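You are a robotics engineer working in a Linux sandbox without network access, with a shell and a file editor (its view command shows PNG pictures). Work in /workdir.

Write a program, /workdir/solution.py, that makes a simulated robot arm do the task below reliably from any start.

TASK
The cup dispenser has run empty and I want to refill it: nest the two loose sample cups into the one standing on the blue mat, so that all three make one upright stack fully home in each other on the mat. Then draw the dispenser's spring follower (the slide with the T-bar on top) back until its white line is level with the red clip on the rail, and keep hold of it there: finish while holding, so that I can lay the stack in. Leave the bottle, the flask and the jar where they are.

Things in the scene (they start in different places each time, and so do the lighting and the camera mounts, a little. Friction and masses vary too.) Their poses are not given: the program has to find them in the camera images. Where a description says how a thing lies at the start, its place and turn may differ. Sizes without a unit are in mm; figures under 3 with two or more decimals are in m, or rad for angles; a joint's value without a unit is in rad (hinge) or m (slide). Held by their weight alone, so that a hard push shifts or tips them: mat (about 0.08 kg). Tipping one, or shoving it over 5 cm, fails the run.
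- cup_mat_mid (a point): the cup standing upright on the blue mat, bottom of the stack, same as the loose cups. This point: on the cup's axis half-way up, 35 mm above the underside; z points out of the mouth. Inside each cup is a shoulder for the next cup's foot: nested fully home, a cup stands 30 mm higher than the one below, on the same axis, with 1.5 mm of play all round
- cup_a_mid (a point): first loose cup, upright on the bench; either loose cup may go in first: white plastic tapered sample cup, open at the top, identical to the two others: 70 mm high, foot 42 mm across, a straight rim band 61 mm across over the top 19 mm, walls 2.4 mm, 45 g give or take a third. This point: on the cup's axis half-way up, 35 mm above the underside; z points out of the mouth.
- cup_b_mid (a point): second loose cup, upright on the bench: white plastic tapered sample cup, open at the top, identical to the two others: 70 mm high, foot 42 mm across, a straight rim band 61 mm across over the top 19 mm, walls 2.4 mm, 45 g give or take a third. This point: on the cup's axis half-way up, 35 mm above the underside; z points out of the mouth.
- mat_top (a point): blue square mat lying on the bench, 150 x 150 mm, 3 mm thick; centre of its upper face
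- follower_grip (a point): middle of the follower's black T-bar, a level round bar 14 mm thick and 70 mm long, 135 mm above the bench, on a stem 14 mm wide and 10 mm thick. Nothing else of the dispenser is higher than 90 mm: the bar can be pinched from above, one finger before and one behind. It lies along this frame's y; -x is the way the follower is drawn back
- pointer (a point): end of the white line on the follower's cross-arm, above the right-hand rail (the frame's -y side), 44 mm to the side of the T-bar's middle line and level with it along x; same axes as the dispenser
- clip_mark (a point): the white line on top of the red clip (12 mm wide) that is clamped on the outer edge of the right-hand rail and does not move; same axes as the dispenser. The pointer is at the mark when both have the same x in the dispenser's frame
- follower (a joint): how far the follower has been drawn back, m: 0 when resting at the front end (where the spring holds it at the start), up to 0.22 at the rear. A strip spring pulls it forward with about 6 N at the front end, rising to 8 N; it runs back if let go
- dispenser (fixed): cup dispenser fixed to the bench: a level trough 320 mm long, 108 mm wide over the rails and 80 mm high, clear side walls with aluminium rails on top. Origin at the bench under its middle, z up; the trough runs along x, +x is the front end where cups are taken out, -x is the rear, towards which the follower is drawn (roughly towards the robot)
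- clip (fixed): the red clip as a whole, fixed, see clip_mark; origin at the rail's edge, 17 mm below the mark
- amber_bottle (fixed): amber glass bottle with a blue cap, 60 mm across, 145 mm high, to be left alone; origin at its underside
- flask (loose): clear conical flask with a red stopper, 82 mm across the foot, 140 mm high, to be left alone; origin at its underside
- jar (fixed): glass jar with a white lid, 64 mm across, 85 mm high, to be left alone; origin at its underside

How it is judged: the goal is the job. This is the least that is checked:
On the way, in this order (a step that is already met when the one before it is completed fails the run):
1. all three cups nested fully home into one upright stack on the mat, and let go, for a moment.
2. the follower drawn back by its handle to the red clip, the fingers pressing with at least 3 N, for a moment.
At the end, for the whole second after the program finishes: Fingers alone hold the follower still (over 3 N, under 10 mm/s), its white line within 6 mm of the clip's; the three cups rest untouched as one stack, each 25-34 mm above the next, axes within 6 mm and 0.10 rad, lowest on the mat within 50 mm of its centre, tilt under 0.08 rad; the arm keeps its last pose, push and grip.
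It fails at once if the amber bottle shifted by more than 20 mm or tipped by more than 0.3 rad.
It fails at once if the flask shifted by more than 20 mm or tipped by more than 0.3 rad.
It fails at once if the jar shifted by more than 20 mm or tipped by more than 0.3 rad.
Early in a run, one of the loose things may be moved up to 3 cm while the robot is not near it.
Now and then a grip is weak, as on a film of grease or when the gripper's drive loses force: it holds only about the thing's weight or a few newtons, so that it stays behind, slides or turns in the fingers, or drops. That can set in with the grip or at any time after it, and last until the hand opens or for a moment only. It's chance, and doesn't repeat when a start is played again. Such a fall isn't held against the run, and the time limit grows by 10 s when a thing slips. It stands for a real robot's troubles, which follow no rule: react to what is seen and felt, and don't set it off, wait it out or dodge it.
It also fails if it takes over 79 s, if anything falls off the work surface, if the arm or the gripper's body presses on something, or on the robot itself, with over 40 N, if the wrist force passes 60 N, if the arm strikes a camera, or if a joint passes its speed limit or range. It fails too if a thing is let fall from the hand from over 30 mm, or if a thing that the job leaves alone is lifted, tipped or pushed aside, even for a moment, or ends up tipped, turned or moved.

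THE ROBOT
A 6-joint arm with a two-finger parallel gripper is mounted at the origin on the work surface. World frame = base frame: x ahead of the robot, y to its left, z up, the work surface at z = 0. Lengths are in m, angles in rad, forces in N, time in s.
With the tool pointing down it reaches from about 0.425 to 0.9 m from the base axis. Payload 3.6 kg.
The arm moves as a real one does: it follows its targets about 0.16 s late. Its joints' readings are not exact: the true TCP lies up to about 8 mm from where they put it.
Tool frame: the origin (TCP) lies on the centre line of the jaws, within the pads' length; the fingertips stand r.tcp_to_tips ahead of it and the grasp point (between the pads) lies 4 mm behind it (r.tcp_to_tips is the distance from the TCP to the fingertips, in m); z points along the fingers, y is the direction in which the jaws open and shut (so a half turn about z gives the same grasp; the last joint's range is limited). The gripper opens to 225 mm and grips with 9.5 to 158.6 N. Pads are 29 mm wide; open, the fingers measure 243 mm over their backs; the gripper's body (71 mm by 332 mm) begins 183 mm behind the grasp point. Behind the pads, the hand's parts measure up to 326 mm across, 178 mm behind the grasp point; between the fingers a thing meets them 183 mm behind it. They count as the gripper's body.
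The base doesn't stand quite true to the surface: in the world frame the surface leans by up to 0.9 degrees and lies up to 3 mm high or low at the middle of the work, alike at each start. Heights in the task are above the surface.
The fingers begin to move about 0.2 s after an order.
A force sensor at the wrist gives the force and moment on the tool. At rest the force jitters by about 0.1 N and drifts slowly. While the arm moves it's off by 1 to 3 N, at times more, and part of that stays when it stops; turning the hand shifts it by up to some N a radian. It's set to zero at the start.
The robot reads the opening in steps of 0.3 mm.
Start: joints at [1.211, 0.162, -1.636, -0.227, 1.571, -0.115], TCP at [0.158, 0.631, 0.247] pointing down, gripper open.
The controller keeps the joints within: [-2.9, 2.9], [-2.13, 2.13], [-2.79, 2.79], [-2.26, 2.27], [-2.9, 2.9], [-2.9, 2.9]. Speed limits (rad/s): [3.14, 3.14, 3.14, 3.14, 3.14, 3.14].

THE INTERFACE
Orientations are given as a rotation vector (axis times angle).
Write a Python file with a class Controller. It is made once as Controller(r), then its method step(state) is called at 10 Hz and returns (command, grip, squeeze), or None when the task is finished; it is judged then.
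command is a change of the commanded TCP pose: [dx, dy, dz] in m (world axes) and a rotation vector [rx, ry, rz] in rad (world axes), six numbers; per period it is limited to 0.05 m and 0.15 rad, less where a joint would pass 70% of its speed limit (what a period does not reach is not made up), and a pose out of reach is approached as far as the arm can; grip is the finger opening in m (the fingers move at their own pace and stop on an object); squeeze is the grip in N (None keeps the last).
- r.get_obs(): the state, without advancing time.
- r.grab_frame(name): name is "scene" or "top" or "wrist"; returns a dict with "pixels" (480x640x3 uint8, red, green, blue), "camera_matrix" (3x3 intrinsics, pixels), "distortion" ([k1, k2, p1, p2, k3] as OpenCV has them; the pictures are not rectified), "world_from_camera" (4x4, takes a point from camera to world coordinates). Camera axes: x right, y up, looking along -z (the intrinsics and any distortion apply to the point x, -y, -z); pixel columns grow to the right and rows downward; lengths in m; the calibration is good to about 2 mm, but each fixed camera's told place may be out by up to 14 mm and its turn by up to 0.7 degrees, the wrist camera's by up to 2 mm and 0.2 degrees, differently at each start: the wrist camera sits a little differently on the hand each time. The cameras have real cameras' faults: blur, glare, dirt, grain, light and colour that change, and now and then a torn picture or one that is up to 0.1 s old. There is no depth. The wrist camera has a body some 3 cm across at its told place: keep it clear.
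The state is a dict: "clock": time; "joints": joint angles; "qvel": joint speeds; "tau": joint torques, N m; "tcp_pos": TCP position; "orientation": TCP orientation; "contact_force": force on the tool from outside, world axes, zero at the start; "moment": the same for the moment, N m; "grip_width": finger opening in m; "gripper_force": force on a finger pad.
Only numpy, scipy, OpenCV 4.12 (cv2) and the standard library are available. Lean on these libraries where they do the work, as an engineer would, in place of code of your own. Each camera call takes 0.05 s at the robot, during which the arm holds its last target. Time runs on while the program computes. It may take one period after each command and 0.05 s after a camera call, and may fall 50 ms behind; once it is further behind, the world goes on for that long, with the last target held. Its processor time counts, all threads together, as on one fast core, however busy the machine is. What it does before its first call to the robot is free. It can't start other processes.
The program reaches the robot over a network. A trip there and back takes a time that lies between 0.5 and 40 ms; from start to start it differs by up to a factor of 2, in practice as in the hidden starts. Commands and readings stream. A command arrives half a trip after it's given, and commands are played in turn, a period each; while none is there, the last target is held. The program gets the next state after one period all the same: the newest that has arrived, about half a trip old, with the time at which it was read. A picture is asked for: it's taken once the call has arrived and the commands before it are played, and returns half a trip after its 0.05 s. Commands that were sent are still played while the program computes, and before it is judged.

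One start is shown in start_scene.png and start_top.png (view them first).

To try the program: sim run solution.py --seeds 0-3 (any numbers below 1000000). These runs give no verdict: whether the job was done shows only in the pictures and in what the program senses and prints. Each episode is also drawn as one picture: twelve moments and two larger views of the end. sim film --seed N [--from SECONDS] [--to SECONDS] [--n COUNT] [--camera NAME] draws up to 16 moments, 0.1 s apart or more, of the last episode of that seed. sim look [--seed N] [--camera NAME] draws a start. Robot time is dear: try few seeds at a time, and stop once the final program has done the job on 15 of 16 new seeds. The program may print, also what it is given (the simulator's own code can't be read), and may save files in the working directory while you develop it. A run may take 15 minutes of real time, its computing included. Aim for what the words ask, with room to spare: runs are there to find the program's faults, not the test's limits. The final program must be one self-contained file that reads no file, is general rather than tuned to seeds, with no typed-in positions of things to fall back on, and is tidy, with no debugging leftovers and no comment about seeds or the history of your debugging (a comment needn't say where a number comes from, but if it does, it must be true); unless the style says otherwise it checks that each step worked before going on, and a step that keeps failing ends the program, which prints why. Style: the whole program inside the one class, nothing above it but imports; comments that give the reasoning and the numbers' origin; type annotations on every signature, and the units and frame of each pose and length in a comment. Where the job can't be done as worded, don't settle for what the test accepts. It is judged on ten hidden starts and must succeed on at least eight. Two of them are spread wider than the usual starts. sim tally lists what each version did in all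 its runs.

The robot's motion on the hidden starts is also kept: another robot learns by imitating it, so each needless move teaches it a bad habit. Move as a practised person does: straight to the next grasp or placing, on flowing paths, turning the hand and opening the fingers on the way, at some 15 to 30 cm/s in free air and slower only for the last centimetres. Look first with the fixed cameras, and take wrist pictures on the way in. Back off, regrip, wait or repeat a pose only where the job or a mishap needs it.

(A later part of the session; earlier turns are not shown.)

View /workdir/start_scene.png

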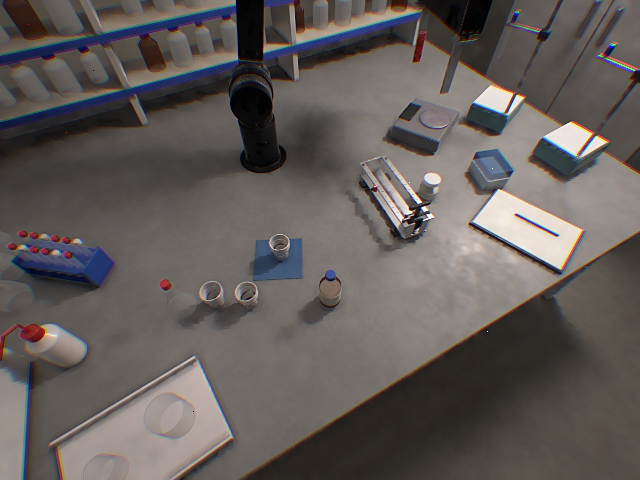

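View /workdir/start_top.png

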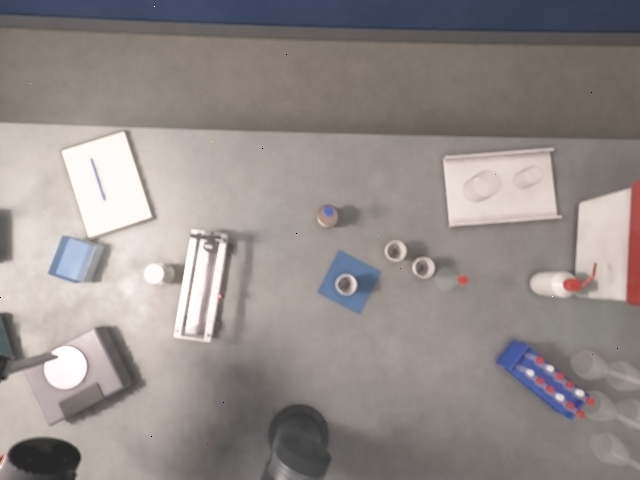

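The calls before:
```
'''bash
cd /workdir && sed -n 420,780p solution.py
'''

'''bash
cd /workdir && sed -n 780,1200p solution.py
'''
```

```text
        return abs(self.state["grip_width"] - width) < 0.004 and self.state["gripper_force"] > self.squeeze / 2

    def _close(self, width: float) -> Steps:
        """Closes on something `width` m thick. Returns whether the hold is firm."""
        # The fingers start 0.2 s late and have 12 mm to go, so the arm has settled when they touch.
        yield self._tick()
        yield self._tick()
        for _ in range(self.TRIES):
            self.opening, stalled = 0.0, 0
            for _ in range(25):
                if self.state["gripper_force"] == 0.0:
                    self.free_force = self.state["contact_force"]
                yield self._tick()
                if self._firm(width):
                    return True
                stalled += self.state["grip_width"] < width + 0.004
                if stalled == 3:
                    break
            if abs(self.state["grip_width"] - width) > 0.004:
                break
            print("The grip is weak: gripping again.")
            yield from self._open(width + 0.014, width)
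        return False

    def _open(self, opening: float, width: float) -> Steps:
        """Opens to `opening` m and waits until the pads are clear of a thing `width` m thick."""
        self.opening = opening
        for _ in range(15):
            yield self._tick()
            if self.state["grip_width"] > width + 0.008:
                return
        raise RuntimeError("the fingers do not open")

    # ------------------------------------------------------------------ motion

    def _tick(self) -> np.ndarray:
        """Runs a lead point along the waypoints for a period; the command is its moving average."""
        time_left = self.PERIOD
        while self.way and time_left > 0:
            gap = self.way[0].pose - self.lead
            needed = max(np.linalg.norm(gap[:3]) / self.way[0].speed, *np.abs(gap[3:]) / self.TURN_RATES, 1e-9)
            self.lead = self.lead + gap * min(1.0, time_left / needed)
            if needed <= time_left:
                self.way.pop(0)
            time_left -= needed
        self.trail = np.vstack([self.trail[1:], self.lead])
        before, self.pose = self.pose, self.BLEND @ self.trail
        self.ticks += 1
        turned, self.attitude = self.attitude, self._rotation(self.pose)
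        return np.r_[self.pose[:3] - before[:3], (self.attitude * turned.inv()).as_rotvec()]

    def _adopt_arm_pose(self) -> None:
        """Takes the resting arm's pose as the commanded one, since a command that was cut short is not made up."""
        self.attitude = Rotation.from_rotvec(self.state["orientation"])
        yaw, pitch, _ = self.attitude.as_euler("ZYX")
        base = self.state["joints"][0]
        self.pose = np.r_[self.state["tcp_pos"], base + (yaw - base + np.pi) % (2 * np.pi) - np.pi, pitch]
        self._halt(self.pose)

    def _halt(self, pose: np.ndarray) -> None:
        """Drops the rest of the path and makes `pose` the target at once."""
        self.way, self.lead, self.trail = [], pose.copy(), np.tile(pose, (len(self.BLEND), 1))

    def _shift(self, change: np.ndarray) -> None:
        """Moves the rest of the path by a change of pose."""
        self.lead = self.lead + change
        for point in self.way:
            point.pose = point.pose + change

    def _at_rest(self) -> bool:
        return not self.way and np.ptp(self.trail[:, :3], axis=0).max() < 0.0005 and np.abs(self.state["qvel"]).max() < 0.02

    def _move(self, goal: np.ndarray, speed: float) -> Steps:
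        """Goes straight to the pose `goal` at `speed` m/s; the next move blends into its end."""
        self.way = [Record(pose=goal, speed=speed)]
        while self.way:
            yield self._tick()

    def _settle(self) -> Steps:
        """Finishes the path and lets the arm come to rest."""
        while self.way:
            yield self._tick()
        for _ in range(10):
            if not self._at_rest():
                yield self._tick()

    def _travel(self, aim: Callable[[], np.ndarray], look: Callable[[], None], sure: Callable[[], bool],
                abort: Callable[[], bool] = lambda: False) -> Steps:
        """Moves through free air to the pose `aim()`, planning anew after each `look()` on the way.

        It waits there only for as long as the target is not `sure()`. Returns whether it got there and is.
        """
        self.way = self._route(aim())
        rise, waited = self.way[0], 0
        for _ in range(150):
            if abort() or waited > 10:
                break
            # A picture holds the arm for 0.05 s, so only every third period has one.
            if self.ticks % 3 == 0 or not self.way:
                look()
                if not self.way and sure() and np.abs(aim() - self.lead).max() < 0.004:
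                    return True
                waited += not self.way
                if not self.way or self.way[0] is not rise:
                    self.way = self._route(aim())
            yield self._tick()
        return False

    def _lower(self, goal: np.ndarray, speed: float, limit: float) -> Steps:
        """Goes down to the pose `goal` at `speed` m/s. Stops and returns True on `limit` N from below.

        It also stops if the held cup is lost. Only a creep waits for the arm to arrive.
        """
        if speed > self.CREEP:
            self.free_force = self.state["contact_force"]
        # The last sideways correction is made before the descent starts.
        self._shift(np.r_[goal[:2] - self.lead[:2], 0, 0, 0])
        self.way = [Record(pose=goal, speed=speed)]
        late = 0
        while self.way or (speed <= self.CREEP and late < 6):
            late += not self.way
            yield self._tick()
            if self.state["contact_force"][2] - self.free_force[2] > limit or self._cup_gone():
                # The target has run ahead of the arm: take it back, and 1 mm more to ease the push.
                self._halt(np.r_[self.pose[:2], self.state["tcp_pos"][2] + 0.001, self.pose[3:]])
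                return True
        return False

    def _route(self, goal: np.ndarray) -> list[Record]:
        """Waypoints from the lead point to the pose `goal`: a string pulled taut over all in the way."""
        start = self.lead
        if np.linalg.norm((goal - start)[:2]) < 0.01:
            return [Record(pose=goal, speed=self.NEAR)]
        share = np.linspace(0.0, 1.0, 41)
        path = start + share[:, None] * (goal - start)
        # The turn is done before the end of the way, so the last pictures are taken at the final yaw.
        path[:, 3:] = start[3:] + np.minimum(share / 0.8, 1.0)[:, None] * (goal - start)[3:]
        # Bow the path outwards where it would pass inside the arm's nearest reach.
        radius = np.linalg.norm(path[:, :2], axis=1)
        bow = 4 * share * (1 - share)
        lack = min(self.NEAREST, radius[0], radius[-1]) - radius
        path[:, :2] *= (1 + bow * max(0.0, (lack[1:-1] / bow[1:-1]).max()) / radius)[:, None]

        hang = self.r.tcp_to_tips if self.held is None else self.held[2] + self.CUP_HEIGHT
        span = (self.opening if self.held is None else 2 * self.RIM_RADIUS) / 2 + self.FINGER_THICKNESS
        floor = np.full(len(share), min(start[2], goal[2]))
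        floor[0] = max(start[2], self._bench_height() + hang + self.CLEARANCE)  # straight up off the bench
        floor[-1] = goal[2]
        for x, y, size, top in self._obstacles():
            close = np.hypot(path[:, 0] - x, path[:, 1] - y) < size + span + self.CLEARANCE
            floor[close] = np.maximum(floor[close], top + hang + self.CLEARANCE)
        outline = np.vstack([np.c_[share, floor], [[0.0, -1.0], [1.0, -1.0]]])
        corners = sorted(k for k in ConvexHull(outline).vertices if k < len(share))
        path[:, 2] = np.interp(share, share[corners], floor[corners])

        points = np.vstack([start, path, goal])
        to_go = np.cumsum(np.linalg.norm(np.diff(points[:, :3], axis=0), axis=1)[::-1])[::-1]
        speeds = np.interp(to_go, [0.02, 0.07], [self.NEAR, self.FAST])
        speeds[0] = 0.18  # the rise at the start
        return [Record(pose=pose, speed=speed) for pose, speed in zip(points[1:], speeds)]

    def _obstacles(self, skip: Optional[Record] = None) -> np.ndarray:
        """Everything on the bench but `skip`, as upright cylinders: rows of x, y, radius, top, m."""
        rows = [[*cup.pos[:2], self.RIM_RADIUS, cup.pos[2]] for cup in [self.stack, *self.loose] if cup is not skip]
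        rows += [[*thing.place, *cylinder] for thing in self.bystanders for cylinder in self.SHAPES[thing.kind]]
        reach = self.dispenser.reach
        rows += [[*self._on_trough(reach - back, 0.0), 0.065, 0.090] for back in np.linspace(0.02, 0.26, 7)]
        rows += [[*self._on_trough(reach, 0.0), 0.036, self.BAR_HEIGHT + self.BAR_THICKNESS / 2]]
        return np.array(rows)

    def _room(self, cup: Record, yaws: np.ndarray) -> np.ndarray:
        """For each yaw, the gap in m between the open fingers around a cup and its neighbours."""
        others = self._obstacles(cup)
        others = others[others[:, 3] > cup.pos[2] - self.CUP_BITE - 0.005]
        jaw = (self.CUP_OPENING + self.FINGER_THICKNESS) / 2 * np.c_[np.sin(yaws), -np.cos(yaws)]
        fingers = cup.pos[:2] + np.stack([jaw, -jaw])
        gaps = np.linalg.norm(fingers[:, :, None] - others[:, :2], axis=-1) - others[:, 2]
        return gaps.min(axis=(0, 2)) - 0.015  # half a pad's width

    def _free_yaw(self, cup: Record, now: float) -> float:
        """A yaw that leaves the fingers room around a cup and costs little turning from the yaw `now`."""
        # The last joint is near 0 when the yaw points away from the base; 2.3 rad is well within its range.
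        yaws = np.arctan2(cup.pos[1], cup.pos[0]) + np.linspace(-2.3, 2.3, 93)
        yaws = np.append(yaws, np.clip(now, yaws[0], yaws[-1]))
        # Costs are in s. A turn is nearly free as far as it fits into the trip, and each cm short of
        # 3 cm of room counts as 2 s.
        turning = np.abs(yaws - now) / self.TURN_RATES[0]
        trip = np.linalg.norm(cup.pos[:2] - self.lead[:2]) / self.FAST
        cost = 0.3 * turning + np.maximum(turning - 0.7 * trip, 0.0) + 200 * np.maximum(0.03 - self._room(cup, yaws), 0.0)
        if cup is not self.stack:
            # The turn for the T-bar is still to come.
            cost += 0.35 * np.abs(yaws - (self.dispenser.yaw - np.pi / 2)) / self.TURN_RATES[0]
            # The camera sees the stack past the held cup only if it lies ahead or to the side.
            bearing = np.arctan2(*(self.stack.pos - cup.pos)[1::-1])
            cost += np.maximum(0.2 - np.cos(yaws - bearing), 0.0)
        return float(yaws[cost.argmin()])

    # ------------------------------------------------------------------ geometry

    @staticmethod
    def _rotation(pose: np.ndarray) -> Rotation:
        """World-from-tool rotation of a pose."""
        return Rotation.from_euler("ZYX", [pose[3], pose[4], np.pi])

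    def _tool_frame(self) -> np.ndarray:
        """4x4 world-from-tool transform as the arm reports it."""
        rotation = Rotation.from_rotvec(self.state["orientation"]).as_matrix()
        return np.vstack([np.c_[rotation, self.state["tcp_pos"]], [0, 0, 0, 1]])

    @staticmethod
    def _axes(yaw: float) -> np.ndarray:
        """Rows: the level unit vectors along a heading and to its left."""
        return np.array([[np.cos(yaw), np.sin(yaw)], [-np.sin(yaw), np.cos(yaw)]])

    @staticmethod
    def _circle(centre: np.ndarray, axis: np.ndarray, radius: float) -> np.ndarray:
        """24 points on a circle square to `axis`."""
        turn = np.linspace(0, 2 * np.pi, 24, endpoint=False)
        return centre + radius * np.c_[np.cos(turn), np.sin(turn)] @ linalg.null_space(axis[None]).T

    def _cup_outline(self, rim: np.ndarray, mouth: np.ndarray, margin: float) -> np.ndarray:
        """The circles that end a cup's band and taper, `margin` m oversize, from its rim's centre and the way it opens."""
        circles = ((self.RIM_RADIUS, 0.0), (self.RIM_RADIUS, self.BAND_HEIGHT),
                   (self.RIM_RADIUS - self.CUP_WALL, self.BAND_HEIGHT), (self.FOOT_RADIUS, self.CUP_HEIGHT))
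        return np.array([self._circle(rim - depth * mouth, mouth, radius + margin) for radius, depth in circles])

    def _within_reach(self, place: np.ndarray) -> np.ndarray:
        """`place` (x, y), moved outwards if it is too near the base."""
        return place * max(1.0, self.NEAREST / np.linalg.norm(place))

    def _on_trough(self, ahead: float, left: float) -> np.ndarray:
        """World x, y of the point `ahead` m in front of the clip's line and `left` m off the trough's middle."""
        return self.dispenser.clip + np.array([ahead, left + self.CLIP_SIDE]) @ self._axes(self.dispenser.yaw)

    def _camera_bias(self) -> float:
        """The wrist camera's error along the jaw axis (tool y), m."""
        return float(np.median(self.jaw_middles))

    def _bench_height(self) -> float:
        """World z of the bench as the arm has it, m, from the measured top of the stack."""
        return self.stack.pos[2] - self.MAT_THICKNESS - self.CUP_HEIGHT - (self.stacked - 1) * self.NEST_RISE

    @staticmethod
    def _cup(rim: np.ndarray, height_error: float = 0.005) -> Record:
        """A standing cup with its rim's centre at `rim`, the height known to `height_error` m."""
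        return Record(pos=rim, height=rim[2], height_error=height_error, sightings=0, doubt=None,
                      weight=np.zeros((3, 3)), moment=np.zeros(3))

    # ------------------------------------------------------------------ pictures

    def _picture(self, name: str) -> dict:
        """A camera's picture with a fourth channel that is 255 where the pixel shows the scene."""
        picture = dict(self.r.grab_frame(name))
        picture["world_from_camera"] = np.array(picture["world_from_camera"])
        picture["pixels"] = cv2.cvtColor(picture["pixels"], cv2.COLOR_RGB2RGBA)
        return picture

    def _wrist_picture(self) -> dict:
        """A wrist picture with the hand masked out."""
        picture = self._picture("wrist")
        # The parts below are in the tool frame and 3 mm oversize, for the camera's mounting error.
        half = self.r.get_obs()["grip_width"] / 2
        for side in (-1, 1):
            finger = [[x, side * y, z] for x in (-0.0175, 0.0175) for z in (0.011, -0.18)
                      for y in (half - 0.003, half + (0.010 if z > 0 else 0.018))]
            self._mask(self._from_tool(picture), np.array(finger))
        picture["pixels"][332:, :, 3] = 0  # the gripper's body fills the picture from here down
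        return picture

    def _from_tool(self, picture: dict) -> dict:
        """The same wrist picture, sharing its pixels, with the tool frame in place of the world."""
        return dict(picture, world_from_camera=self.tool_from_camera)

    def _mask(self, picture: dict, points: np.ndarray) -> None:
        """Masks the convex body spanned by `points` out of a picture."""
        corners = self._project(picture, points).reshape(-1, 2)
        hull = cv2.convexHull(corners.astype(np.int32))
        seen = np.ascontiguousarray(picture["pixels"][..., 3])
        picture["pixels"][..., 3] = cv2.fillConvexPoly(seen, hull, 0)

    @staticmethod
    def _project(picture: dict, points: np.ndarray) -> np.ndarray:
        """Pixel column and row of each point."""
        pose = picture["world_from_camera"]
        local = (points.reshape(-1, 3) - pose[:3, 3]) @ pose[:3, :3] * [1, -1, -1]
        pixels, _ = cv2.projectPoints(local, np.zeros(3), np.zeros(3), picture["camera_matrix"], np.asarray(picture["distortion"]))
        return pixels.reshape(*points.shape[:-1], 2).astype(np.float32)

    def _plan(self, picture: dict, middle: np.ndarray, height: float, half: tuple[float, float], cell: float,
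              yaw: float = 0.0) -> tuple[np.ndarray, np.ndarray]:
        """The level plane at `height` seen square-on, and where it is visible.

        Rows run along the heading `yaw` and columns to its left, `cell` m apart, `half` m each way from `middle`.
        """
        rows, columns = np.round(np.array(half) / cell).astype(int)
        ahead, left = np.c_[self._axes(yaw) * cell, [0, 0]]
        corner = np.r_[middle[:2], height] - rows * ahead - columns * left
        pose = picture["world_from_camera"]
        ray_from_cell = np.diag([1, -1, -1]) @ pose[:3, :3].T @ np.c_[left, ahead, corner - pose[:3, 3]]
        maps = cv2.initUndistortRectifyMap(picture["camera_matrix"], np.asarray(picture["distortion"]), np.linalg.inv(ray_from_cell),
                                           np.eye(3), (2 * columns + 1, 2 * rows + 1), cv2.CV_16SC2)
        view = cv2.remap(picture["pixels"], *maps, cv2.INTER_LINEAR)
        return view[..., :3].astype(np.float32), cv2.erode(view[..., 3], np.ones((5, 5))) == 255

    @staticmethod
    def _edges(view: np.ndarray, seen: np.ndarray) -> tuple[np.ndarray, np.ndarray]:
        """Brightness gradient along rows and columns, levelled so that any clear edge has a size near 1."""
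        grey = cv2.GaussianBlur(cv2.cvtColor(view, cv2.COLOR_RGB2GRAY), (0, 0), 0.8)
        down, across = cv2.Sobel(grey, -1, 0, 1), cv2.Sobel(grey, -1, 1, 0)
        size = cv2.magnitude(down, across)
        scale = seen / (size + 3 * np.median(size[::4, ::4]) + 2)
        return down * scale, across * scale

    @staticmethod
    def _ring(edges: tuple[np.ndarray, np.ndarray], radius: float) -> np.ndarray:
        """For each cell, the mean outward gradient on a circle of `radius` cells around it."""
        down, across = np.mgrid[-int(radius) - 3:int(radius) + 4, -int(radius) - 3:int(radius) + 4]
        distance = np.hypot(down, across) + 1e-9
        weight = np.exp(-((distance - radius) / 1.2) ** 2)
        weight /= weight.sum() * distance
        return cv2.filter2D(edges[0], -1, weight * down) + cv2.filter2D(edges[1], -1, weight * across)

    @staticmethod
    def _colours(view: np.ndarray, seen: np.ndarray) -> tuple[np.ndarray, np.ndarray]:
        """Redness and blueness, with the light's colour taken from the grey bench. Amber is not red."""
        grey = np.median(view[::4, ::4][seen[::4, ::4]], axis=0) + 1
        red, green, blue = cv2.split(cv2.transform(view, np.diag(1 / grey)))
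        scale = seen / ((red + green + blue) / 3 + 0.25)
        return np.maximum(red - green - np.abs(green - blue), 0) * scale, np.maximum(blue - np.maximum(red, green), 0) * scale

    @staticmethod
    def _spots(image: np.ndarray, radius: float) -> np.ndarray:
        """Response to bright spots of about `radius` cells."""
        return cv2.GaussianBlur(image, (0, 0), 0.45 * radius) - cv2.GaussianBlur(image, (0, 0), 1.25 * radius)

    @staticmethod
    def _best_cell(score: np.ndarray) -> np.ndarray:
        """Row and column of the highest score, counted from the middle."""
        return np.array(np.unravel_index(score.argmax(), score.shape)) - np.array(score.shape) // 2

    @staticmethod
    def _peaks(score: np.ndarray, middle: np.ndarray, cell: float, least: float) -> list[np.ndarray]:
        """World x, y of a plan's peaks over `least`, at least 3 cm apart, best first."""
        size = 2 * round(0.03 / cell) + 1
        cells = np.argwhere((score == cv2.dilate(score, np.ones((size, size)))) & (score > least))
        cells = cells[np.argsort(-score[tuple(cells.T)])]
        return list(middle[:2] + (cells - np.array(score.shape) // 2) * cell)

    # ------------------------------------------------------------------ fixed cameras

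    def _survey(self) -> bool:
        """Finds everything to within about 2 cm in the two fixed cameras. Returns whether it did."""
        pictures = [self._picture("top"), self._picture("scene")]
        cell, middle = self.COARSE, self.BENCH_MIDDLE

        def plans(height: float) -> list[tuple[np.ndarray, np.ndarray]]:
            return [self._plan(picture, middle, height, self.BENCH_HALF, cell) for picture in pictures]

        def in_both(scores: list[np.ndarray]) -> np.ndarray:
            # Only what really lies at the plan's height falls on the same place in both views.
            top, scene = (cv2.GaussianBlur(cv2.dilate(np.maximum(s, 0), np.ones((7, 7))), (0, 0), 2) for s in scores)
```

```text
            top, scene = (cv2.GaussianBlur(cv2.dilate(np.maximum(s, 0), np.ones((7, 7))), (0, 0), 2) for s in scores)
            return np.sqrt(top * scene)

        # A cup is a ring that darkens outwards and inwards. From above the dark inside starts at a
        # radius of 20 mm, seen from the side at 25 mm.
        rings = []
        for plan, inside in zip(plans(self.CUP_HEIGHT), (0.020, 0.025)):
            edges = self._edges(*plan)
            rings.append(np.sqrt(np.maximum(-self._ring(edges, 0.0325 / cell), 0) * np.maximum(self._ring(edges, inside / cell), 0)))
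        # The cameras' told poses are out by up to 3 cm each: bring both to where the cups coincide.
        match = cv2.matchTemplate(rings[1] ** 3, rings[0][32:-32, 32:-32] ** 3, cv2.TM_CCORR)
        apart = self._best_cell(match)
        for k, part in enumerate((0.5, -0.5)):
            rings[k] = ndimage.shift(rings[k], part * apart, order=0)
            pictures[k]["world_from_camera"][:2, 3] += part * apart * cell
        cups = self._peaks(in_both(rings), middle, cell, 0.35)[:3]
        if len(cups) < 3:
            return False
        around = [sum(self._blue_share(picture, cup) for picture in pictures) for cup in cups]
        self.stack = self._cup(np.r_[cups.pop(int(np.argmax(around))), self.CUP_HEIGHT + self.MAT_THICKNESS])
        self.stacked = 1
        self.loose = [self._cup(np.r_[cup, self.CUP_HEIGHT]) for cup in cups]
        self.cup_spots = cups

        low = plans(0.085)  # the jar's lid and the clip
        edges = [self._edges(*plan) for plan in low]
        red = in_both([self._spots(self._colours(*plan)[0], 0.007 / cell) for plan in low])
        if max(around) < 0.3 or not self._find_dispenser(pictures, edges, red):
            return False

        known = [cup.pos[:2] for cup in [self.stack, *self.loose]]
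        known += [self._on_trough(self.dispenser.reach - back, 0.0) for back in np.linspace(0.0, 0.28, 15)]
        # Look-alikes among the clutter are kept, since an obstacle too many does no harm.
        self.bystanders = []
        high = plans(0.137)
        for kind, views, least, most in (("flask", high, 0.08, 3), ("bottle", high, 0.1, 3), ("jar", low, 0.3, 1)):
            places = self._peaks(in_both([self._top_score(kind, *view) for view in views]), middle, cell, least)
            places = [place for place in places if np.linalg.norm(known - place, axis=1).min() > 0.06]
            self.bystanders += [Record(kind=kind, place=place) for place in places[:most]]
        return True

    def _top_score(self, kind: str, view: np.ndarray, seen: np.ndarray) -> np.ndarray:
        """Response, in a coarse plan, to the jar's white lid, the flask's red stopper or the bottle's blue cap."""
        if kind == "jar":
            return -self._ring(self._edges(view, seen), 0.032 / self.COARSE)
        red, blue = self._colours(view, seen)
        return self._spots(red if kind == "flask" else blue, 0.013 / self.COARSE)

    def _blue_share(self, picture: dict, place: np.ndarray) -> float:
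        """How much of the bench within 5 cm of `place` (world x, y) is the mat's blue."""
        blue = self._colours(*self._plan(picture, place, 0.0, (0.2, 0.2), 0.005))[1]
        return float(np.mean(blue[30:-30, 30:-30] > 0.1))

    def _find_dispenser(self, pictures: list[dict], edges: list[tuple[np.ndarray, np.ndarray]], red: np.ndarray) -> bool:
        """Finds the clip, the trough's heading and the T-bar, given the survey's edge and redness plans."""
        cell = self.COARSE
        # Doubling the gradient's angle makes parallel edges add up, whichever side is the brighter.
        doubled = sum((down + 1j * across) ** 2 for down, across in edges)
        grain = ndimage.uniform_filter(doubled, round(0.12 / cell))
        best = None
        for clip in self._peaks(red * np.abs(grain).astype(np.float32), self.BENCH_MIDDLE, cell, 0.002)[:3]:
            at = tuple(np.round((clip - self.BENCH_MIDDLE + self.BENCH_HALF) / cell).astype(int))
            yaw = np.angle(-grain[at]) / 2  # along the edges, pointing away from the robot
            yaw, straightness = self._rail_heading(pictures, clip, yaw + np.linspace(-0.15, 0.15, 11), 0.125, cell)
            if straightness > 0.15 and (best is None or straightness ** 2 * red[at] > best[0]):
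                best = straightness ** 2 * red[at], clip, yaw
        if best is None:
            return False
        _, clip, yaw = best
        yaw, _ = self._rail_heading(pictures, clip, yaw + np.linspace(-0.03, 0.03, 7), 0.125, cell)
        self.dispenser = Record(clip=clip, yaw=yaw, sightings=0)
        # The T-bar is the darkest stripe across the trough at its own height, 4 to 24 cm before the clip.
        views = [self._plan(p, self._on_trough(0.14, 0.0), self.BAR_HEIGHT, (0.10, 0.026), cell, yaw)[0] for p in pictures]
        shade = sum(np.log(ndimage.gaussian_filter1d(view.mean(axis=(1, 2)), 2) + 5) for view in views)
        self.dispenser.reach = 0.04 + cell * shade.argmin()
        return True

    def _rail_heading(self, pictures: list[dict], clip: np.ndarray, yaws: np.ndarray, width: float, cell: float) -> tuple[float, float]:
        """The yaw along which the edges within `width` m left of the clip run straightest, and how straight."""
        scores = np.zeros(len(yaws))
        for k, yaw in enumerate(yaws):
            middle = clip + np.array([0.03, width / 2 - 0.005]) @ self._axes(yaw)
            for picture in pictures:
                view, seen = self._plan(picture, middle, self.RAIL_HEIGHT, (0.09, width / 2 + 0.005), cell, yaw)
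                slope = cv2.Sobel(view[..., 1], -1, 1, 0)
                slope *= seen / (np.abs(slope) + 0.16 * view[..., 1].mean() + 1)
                scores[k] += np.mean(slope.mean(axis=0) ** 2)
        return float(yaws[scores.argmax()]), float(scores.max())

    # ------------------------------------------------------------------ wrist camera

    def _in_view(self, camera: np.ndarray, point: np.ndarray) -> bool:
        """Whether a point lies in the free part of the picture of a wrist camera at the 4x4 pose `camera`."""
        right, up, back = (point - camera[:3, 3]) @ camera[:3, :3]
        return abs(right) < -0.6 * back and 0.18 * back < up < -0.43 * back

    def _look_at_cups(self, target: Record) -> None:
        """Takes a wrist picture if it would show `target` or the held cup, and updates all that it shows."""
        wanted = [target] if self.stack.sightings >= 2 else [target, self.stack]
        if self.held is None and not any(self._in_view(self._tool_frame() @ self.tool_from_camera, cup.pos) for cup in wanted):
            return
        picture = self._wrist_picture()
        camera = picture["world_from_camera"]
        if self.held is not None:
            self._look_at_held_cup(picture)
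        for cup in [self.stack, *self.loose]:
            if self._in_view(camera, cup.pos):
                # The search covers the survey's error plus the 3 cm by which a thing may be moved.
                rim = self._fit_rim(picture, cup.pos, 0.048)
                if rim is not None:
                    self._update(cup, rim, camera[:3, 3])
        for thing in self.bystanders:
            top = np.r_[thing.place, self.SHAPES[thing.kind][-1][1] - 0.003]
            if self._in_view(camera, top):
                view, seen = self._plan(picture, top, top[2], (0.09, 0.09), self.COARSE)
                if seen[35:-35, 35:-35].all():
                    # Only the flask is loose; the others are within the survey's error.
                    margin, least = {"flask": (20, 0.15), "bottle": (30, 0.15), "jar": (30, 0.5)}[thing.kind]
                    score = self._top_score(thing.kind, view, seen)[margin:-margin, margin:-margin]
                    thing.place = (self._peaks(score, top, self.COARSE, least) or [thing.place])[0]

    def _note_standing_cup(self, picture: dict, place: np.ndarray) -> bool:
        """Looks for one more cup in the stack or standing within 24 cm of `place` (x, y). Returns whether there is one."""
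        # In the stack it is either home or has caught on the step at the bottom of the rim band.
        for rise in (self.NEST_RISE, self.CUP_HEIGHT - self.BAND_HEIGHT):
            guess = self.stack.pos + [0, 0, rise]
            rim = self._fit_rim(picture, guess, 0.02, 0.7) if self._in_view(picture["world_from_camera"], guess) else None
            if rim is not None and abs(rim[2] - guess[2]) < 0.009:
                if rise == self.NEST_RISE:
                    self._grow_stack(np.r_[rim[:2], guess[2]], 0.004)
                else:
                    self.loose.append(self._cup(rim))
                return True
        self._mask_known_things(picture)
        guess = np.r_[place, self._bench_height() + self.CUP_HEIGHT]
        rim = self._fit_rim(picture, guess, 0.24, 0.0)
        if rim is not None:  # once more from near by, where the slant of the view is right
            rim = self._fit_rim(picture, np.r_[rim[:2], guess[2]], 0.01, 0.62)
        if rim is None or abs(rim[2] - guess[2]) > 0.015:
            return False
        if any(np.linalg.norm((rim - cup.pos)[:2]) < 0.045 for cup in [self.stack, *self.loose]):
            return False
        self.loose.append(self._cup(np.r_[rim[:2], guess[2]], 0.002))
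        return True

    def _mask_known_things(self, picture: dict) -> None:
        """Masks the standing cups and the other things nearby out of a wrist picture."""
        eye = picture["world_from_camera"][:3, 3]
        for x, y, radius, top in self._obstacles():
            if np.hypot(x - eye[0], y - eye[1]) < 0.45:
                self._mask(picture, np.array([self._circle(np.array([x, y, z]), self.UP, radius) for z in (0.0, top)]))

    def _fit_fallen_cup(self, picture: dict, place: np.ndarray, search: float) -> Optional[np.ndarray]:
        """A lying cup within `search` m of `place` (x, y): x, y of its band's middle and the heading of its mouth."""
        eye, around = picture["world_from_camera"][:3, 3], np.arange(30) * np.pi / 15
        # The outline changes with the viewpoint: find candidates as if seen from above, then match each truly.
        scores = self._match_outline(picture, np.r_[place, eye[2]], place, search, 0.003, around)
        fits = []
        for spot in self._peaks(scores.max(axis=0), place, 0.003, 0.25)[:3]:
            heading = 0.0
            for reach, cell, turns in ((0.02, 0.002, around), (0.007, 0.001, np.linspace(-0.15, 0.15, 11))):
                scores = self._match_outline(picture, eye, spot, reach, cell, heading + turns)
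                best = scores.max(axis=(1, 2)).argmax()
                spot, heading = spot + self._best_cell(scores[best]) * cell, heading + turns[best]
            fits.append((scores.max(), *spot, heading))
        # A cup scores about 0.75, the corner of the white tray up to 0.46.
        return np.array(max(fits)[1:]) if fits and max(fits)[0] > 0.53 else None

    def _match_outline(self, picture: dict, eye: np.ndarray, place: np.ndarray, reach: float, cell: float,
                       headings: np.ndarray) -> np.ndarray:
        """For each heading, a plan around `place` of how well the edges match a lying cup seen from `eye`."""
        middle, border = np.r_[place, self._bench_height() + self.LYING_HEIGHT], round(0.078 / cell)
        edges = np.dstack(self._edges(*self._plan(picture, middle, middle[2], (reach + border * cell,) * 2, cell)))
        scores = []
        for heading in headings:
            mouth = np.r_[np.cos(self.LYING_TILT) * self._axes(heading)[0], np.sin(self.LYING_TILT)]
            rays = self._cup_outline(middle + mouth * self.BAND_HEIGHT / 2, mouth, 0.0) - eye
            cells = border + (eye - middle + rays * (middle - eye)[2] / rays[..., 2:])[..., 1::-1] / cell
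            shape = np.zeros((2 * border + 1,) * 2, np.float32)
            for part in cells.reshape(2, -1, 2):  # band and taper
                cv2.fillConvexPoly(shape, cv2.convexHull(np.round(part).astype(np.int32)), 1.0)
            pattern = np.dstack([cv2.Sobel(shape, -1, 0, 1), cv2.Sobel(shape, -1, 1, 0)])
            scores.append(cv2.matchTemplate(edges, pattern / np.linalg.norm(pattern, axis=2).sum(), cv2.TM_CCORR))
        return np.array(scores)

    def _look_at_held_cup(self, picture: dict) -> None:
        """Measures where the cup sits in the fingers, then masks it out of the picture."""
        upright = np.diag([1.0, -1.0, -1.0, 1.0])  # the tool frame with z turned up, like the world's
        rim = self._fit_rim(dict(picture, world_from_camera=upright @ self.tool_from_camera), self.held * [1, -1, -1], 0.009)
        if rim is not None:
            # Between the pads a cup can only slide down, so follow the line of sight to its known x.
            eye = self.tool_from_camera[:3, 3]
            ray = rim * [1, -1, -1] - eye
            _, y, z = eye + ray * (self.held[0] - eye[0]) / ray[0]
            self.jaw_middles.append(y)
            self.held[1] = self._camera_bias()
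            if z > self.held[2] + 0.007:
                self.held[2] = z
        self._mask(self._from_tool(picture), self._cup_outline(self.held, -self.UP, 0.002))

    def _fit_rim(self, picture: dict, guess: np.ndarray, search: float, share: float = 0.58) -> Optional[np.ndarray]:
        """Centre of a level cup rim within `search` m of `guess`; its height comes from its apparent size.

        The rim has a sharp outline only where it hides something: its inner edge on the side near
        the camera, its outer edge elsewhere. At least `share` of the visible outline must fit: in test
        pictures a rim had about 0.9, a lying cup up to 0.56.
        """
        eye = picture["world_from_camera"][:3, 3]
        slant = (eye - guess)[:2] / (eye - guess)[2]
        turn = np.linspace(0, 2 * np.pi, 64, endpoint=False)
        spokes = np.c_[np.cos(turn), np.sin(turn)]
        near = spokes @ slant > 0.08
        radii = self.RIM_RADIUS - self.CUP_WALL * near
        rising = np.where(near, 1.0, -1.0)  # the sign of the change in brightness outwards

        cell, border = 0.0015, 24
        edges = self._edges(*self._plan(picture, guess, guess[2], (search + border * cell,) * 2, cell))
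        pattern = np.zeros((2 * border + 1, 2 * border + 1, 2), np.float32)
        pattern[tuple(np.round(border + spokes * radii[:, None] / cell).astype(int).T)] = spokes * rising[:, None] / 64
        score = cv2.matchTemplate(np.dstack(edges), pattern, cv2.TM_CCORR)
        if score.max() < 0.18:
            return None
        centre = guess[:2] + self._best_cell(score) * cell

        # Fit centre and growth in radius to the steepest change on each spoke.
        circle = np.r_[centre, 0.0]
        for reach in (0.003, 0.002):
            offsets = np.arange(-reach, reach + 1e-6, 0.0002)
            points = circle[:2] + spokes[:, None] * (radii[:, None] + circle[2] + offsets)[..., None]
            points = np.dstack([points, np.full(points.shape[:2], guess[2])])
            samples = cv2.remap(picture["pixels"], self._project(picture, points), None, cv2.INTER_CUBIC)
            change = ndimage.gaussian_filter1d(samples[..., 1] * rising[:, None], 2, axis=1, order=1)
            steepest = change.argmax(axis=1)
            usable = (samples[np.arange(64), steepest, 3] == 255) & (change.max(axis=1) > 0.5)
            if usable.sum() < 26:
                return None
            model, found = np.c_[spokes, np.ones(64)][usable], offsets[steepest][usable] * 1e3  # mm
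            fit = optimize.least_squares(lambda x: model @ x - found, np.zeros(3), lambda x: model,
                                         loss="cauchy", f_scale=0.35, ftol=1e-3)
            circle += fit.x * 1e-3
        good = model[np.abs(fit.fun) < 0.6]
        # A short arc fixes neither centre nor size: the edge points must lie well around the circle.
        if len(good) < max(26, share * np.sum(samples[:, len(offsets) // 2, 3] == 255)) or np.linalg.eigvalsh(good.T @ good)[0] < 3:
            return None
        return eye + (np.r_[circle[:2], guess[2]] - eye) * self.RIM_SEEN / (self.RIM_RADIUS + circle[2])

    def _update(self, cup: Record, rim: np.ndarray, eye: np.ndarray) -> None:
        """Merges a sighting of a rim from the camera position `eye` into what is known of a cup."""
        if abs(rim[2] - cup.pos[2]) > 0.018:
            return  # a rim at another height is not this cup's
        ray = (rim - eye) / np.linalg.norm(rim - eye)
        along = np.outer(ray, ray)
        across = np.eye(3) - along
        # Older sightings fade, since the arm's and the camera's errors change with the pose.
        memory = 0.5
        if np.linalg.norm(across @ (rim - cup.pos)) > 0.005:
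            # A torn picture or a moved cup: believe it only once a second picture agrees.
            agreed = cup.doubt is not None and np.linalg.norm(across @ (rim - cup.doubt)) < 0.005
            if cup.sightings and not agreed:
                cup.doubt, cup.sightings = rim, 1
                return
            memory, cup.sightings = 0.0, int(agreed)
        # Repeated sightings scatter by about 1 mm across the line of sight and 4 mm along it.
        weight = across / 0.001 ** 2 + along / 0.004 ** 2
        cup.weight, cup.moment = memory * cup.weight + weight, memory * cup.moment + weight @ rim
        known = np.array([0.0, 0.0, cup.height_error ** -2])
        cup.pos = np.linalg.solve(cup.weight + np.diag(known), cup.moment + known * cup.height)
        cup.sightings, cup.doubt = cup.sightings + 1, None

    def _look_at_dispenser(self, gap: Optional[float] = None) -> bool:
        """Measures the clip's line, the rails' heading and the pointer. Returns whether all were seen.

        The pointer's distance ahead of the clip, m, is noted as the dispenser's `reach` while the follower
        is at rest. For a drawn follower, pass the distance expected: it is then noted as `gap`.
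        """
        unit, picture, cell = self.dispenser, self._wrist_picture(), 0.0005
        height = self.LINE_HEIGHT + self._bench_height()
        view, seen = self._plan(picture, unit.clip, height, (0.045, 0.045), 0.001, unit.yaw)
        if seen.mean() < 0.5:
            return False
        red = self._colours(view, seen)[0]
        # Two red cheeks 4 mm either side of a line that is not red, over the clip's 12 mm.
        red = cv2.blur(red, (9, 3))
        score = np.minimum(np.roll(red, 4, axis=0), np.roll(red, -4, axis=0)) - 0.7 * red
        score = cv2.GaussianBlur(score, (0, 0), 1.0) * ndimage.minimum_filter(seen, 13)
        if score.max() < 0.08:
            return False
        peak = np.array(ndimage.center_of_mass(np.maximum(score - 0.6 * score.max(), 0)))
        unit.clip = unit.clip + (peak - np.array(score.shape) // 2) * 0.001 @ self._axes(unit.yaw)
        if gap is None:
            unit.yaw, _ = self._rail_heading([picture], unit.clip, unit.yaw + np.linspace(-0.04, 0.04, 21), 0.03, 0.001)

        # The pointer is a 5 mm white line on a 10 mm black arm; it is read 33 to 43 mm off the middle.
        expected = unit.reach if gap is None else gap
        view, seen = self._plan(picture, self._on_trough(expected, -0.038), height, (0.035, 0.005), cell, unit.yaw)
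        shade = np.log(ndimage.gaussian_filter1d(view[..., 1].mean(axis=1), 1.5) + 10)
        score = (shade - np.maximum(np.roll(shade, 8), np.roll(shade, -8))) * ndimage.minimum_filter1d(seen.all(axis=1), 21)
        if score.max() < 0.2:
            return False
        found = expected + (score.argmax() - len(score) // 2) * cell
        if gap is None:
            unit.sightings = unit.sightings + 1 if abs(found - unit.reach) < 0.004 else 1
            unit.reach = found
        else:
            unit.gap = found
            unit.tcp = (picture["world_from_camera"] @ np.linalg.inv(self.tool_from_camera))[:3, 3]
        return True
```

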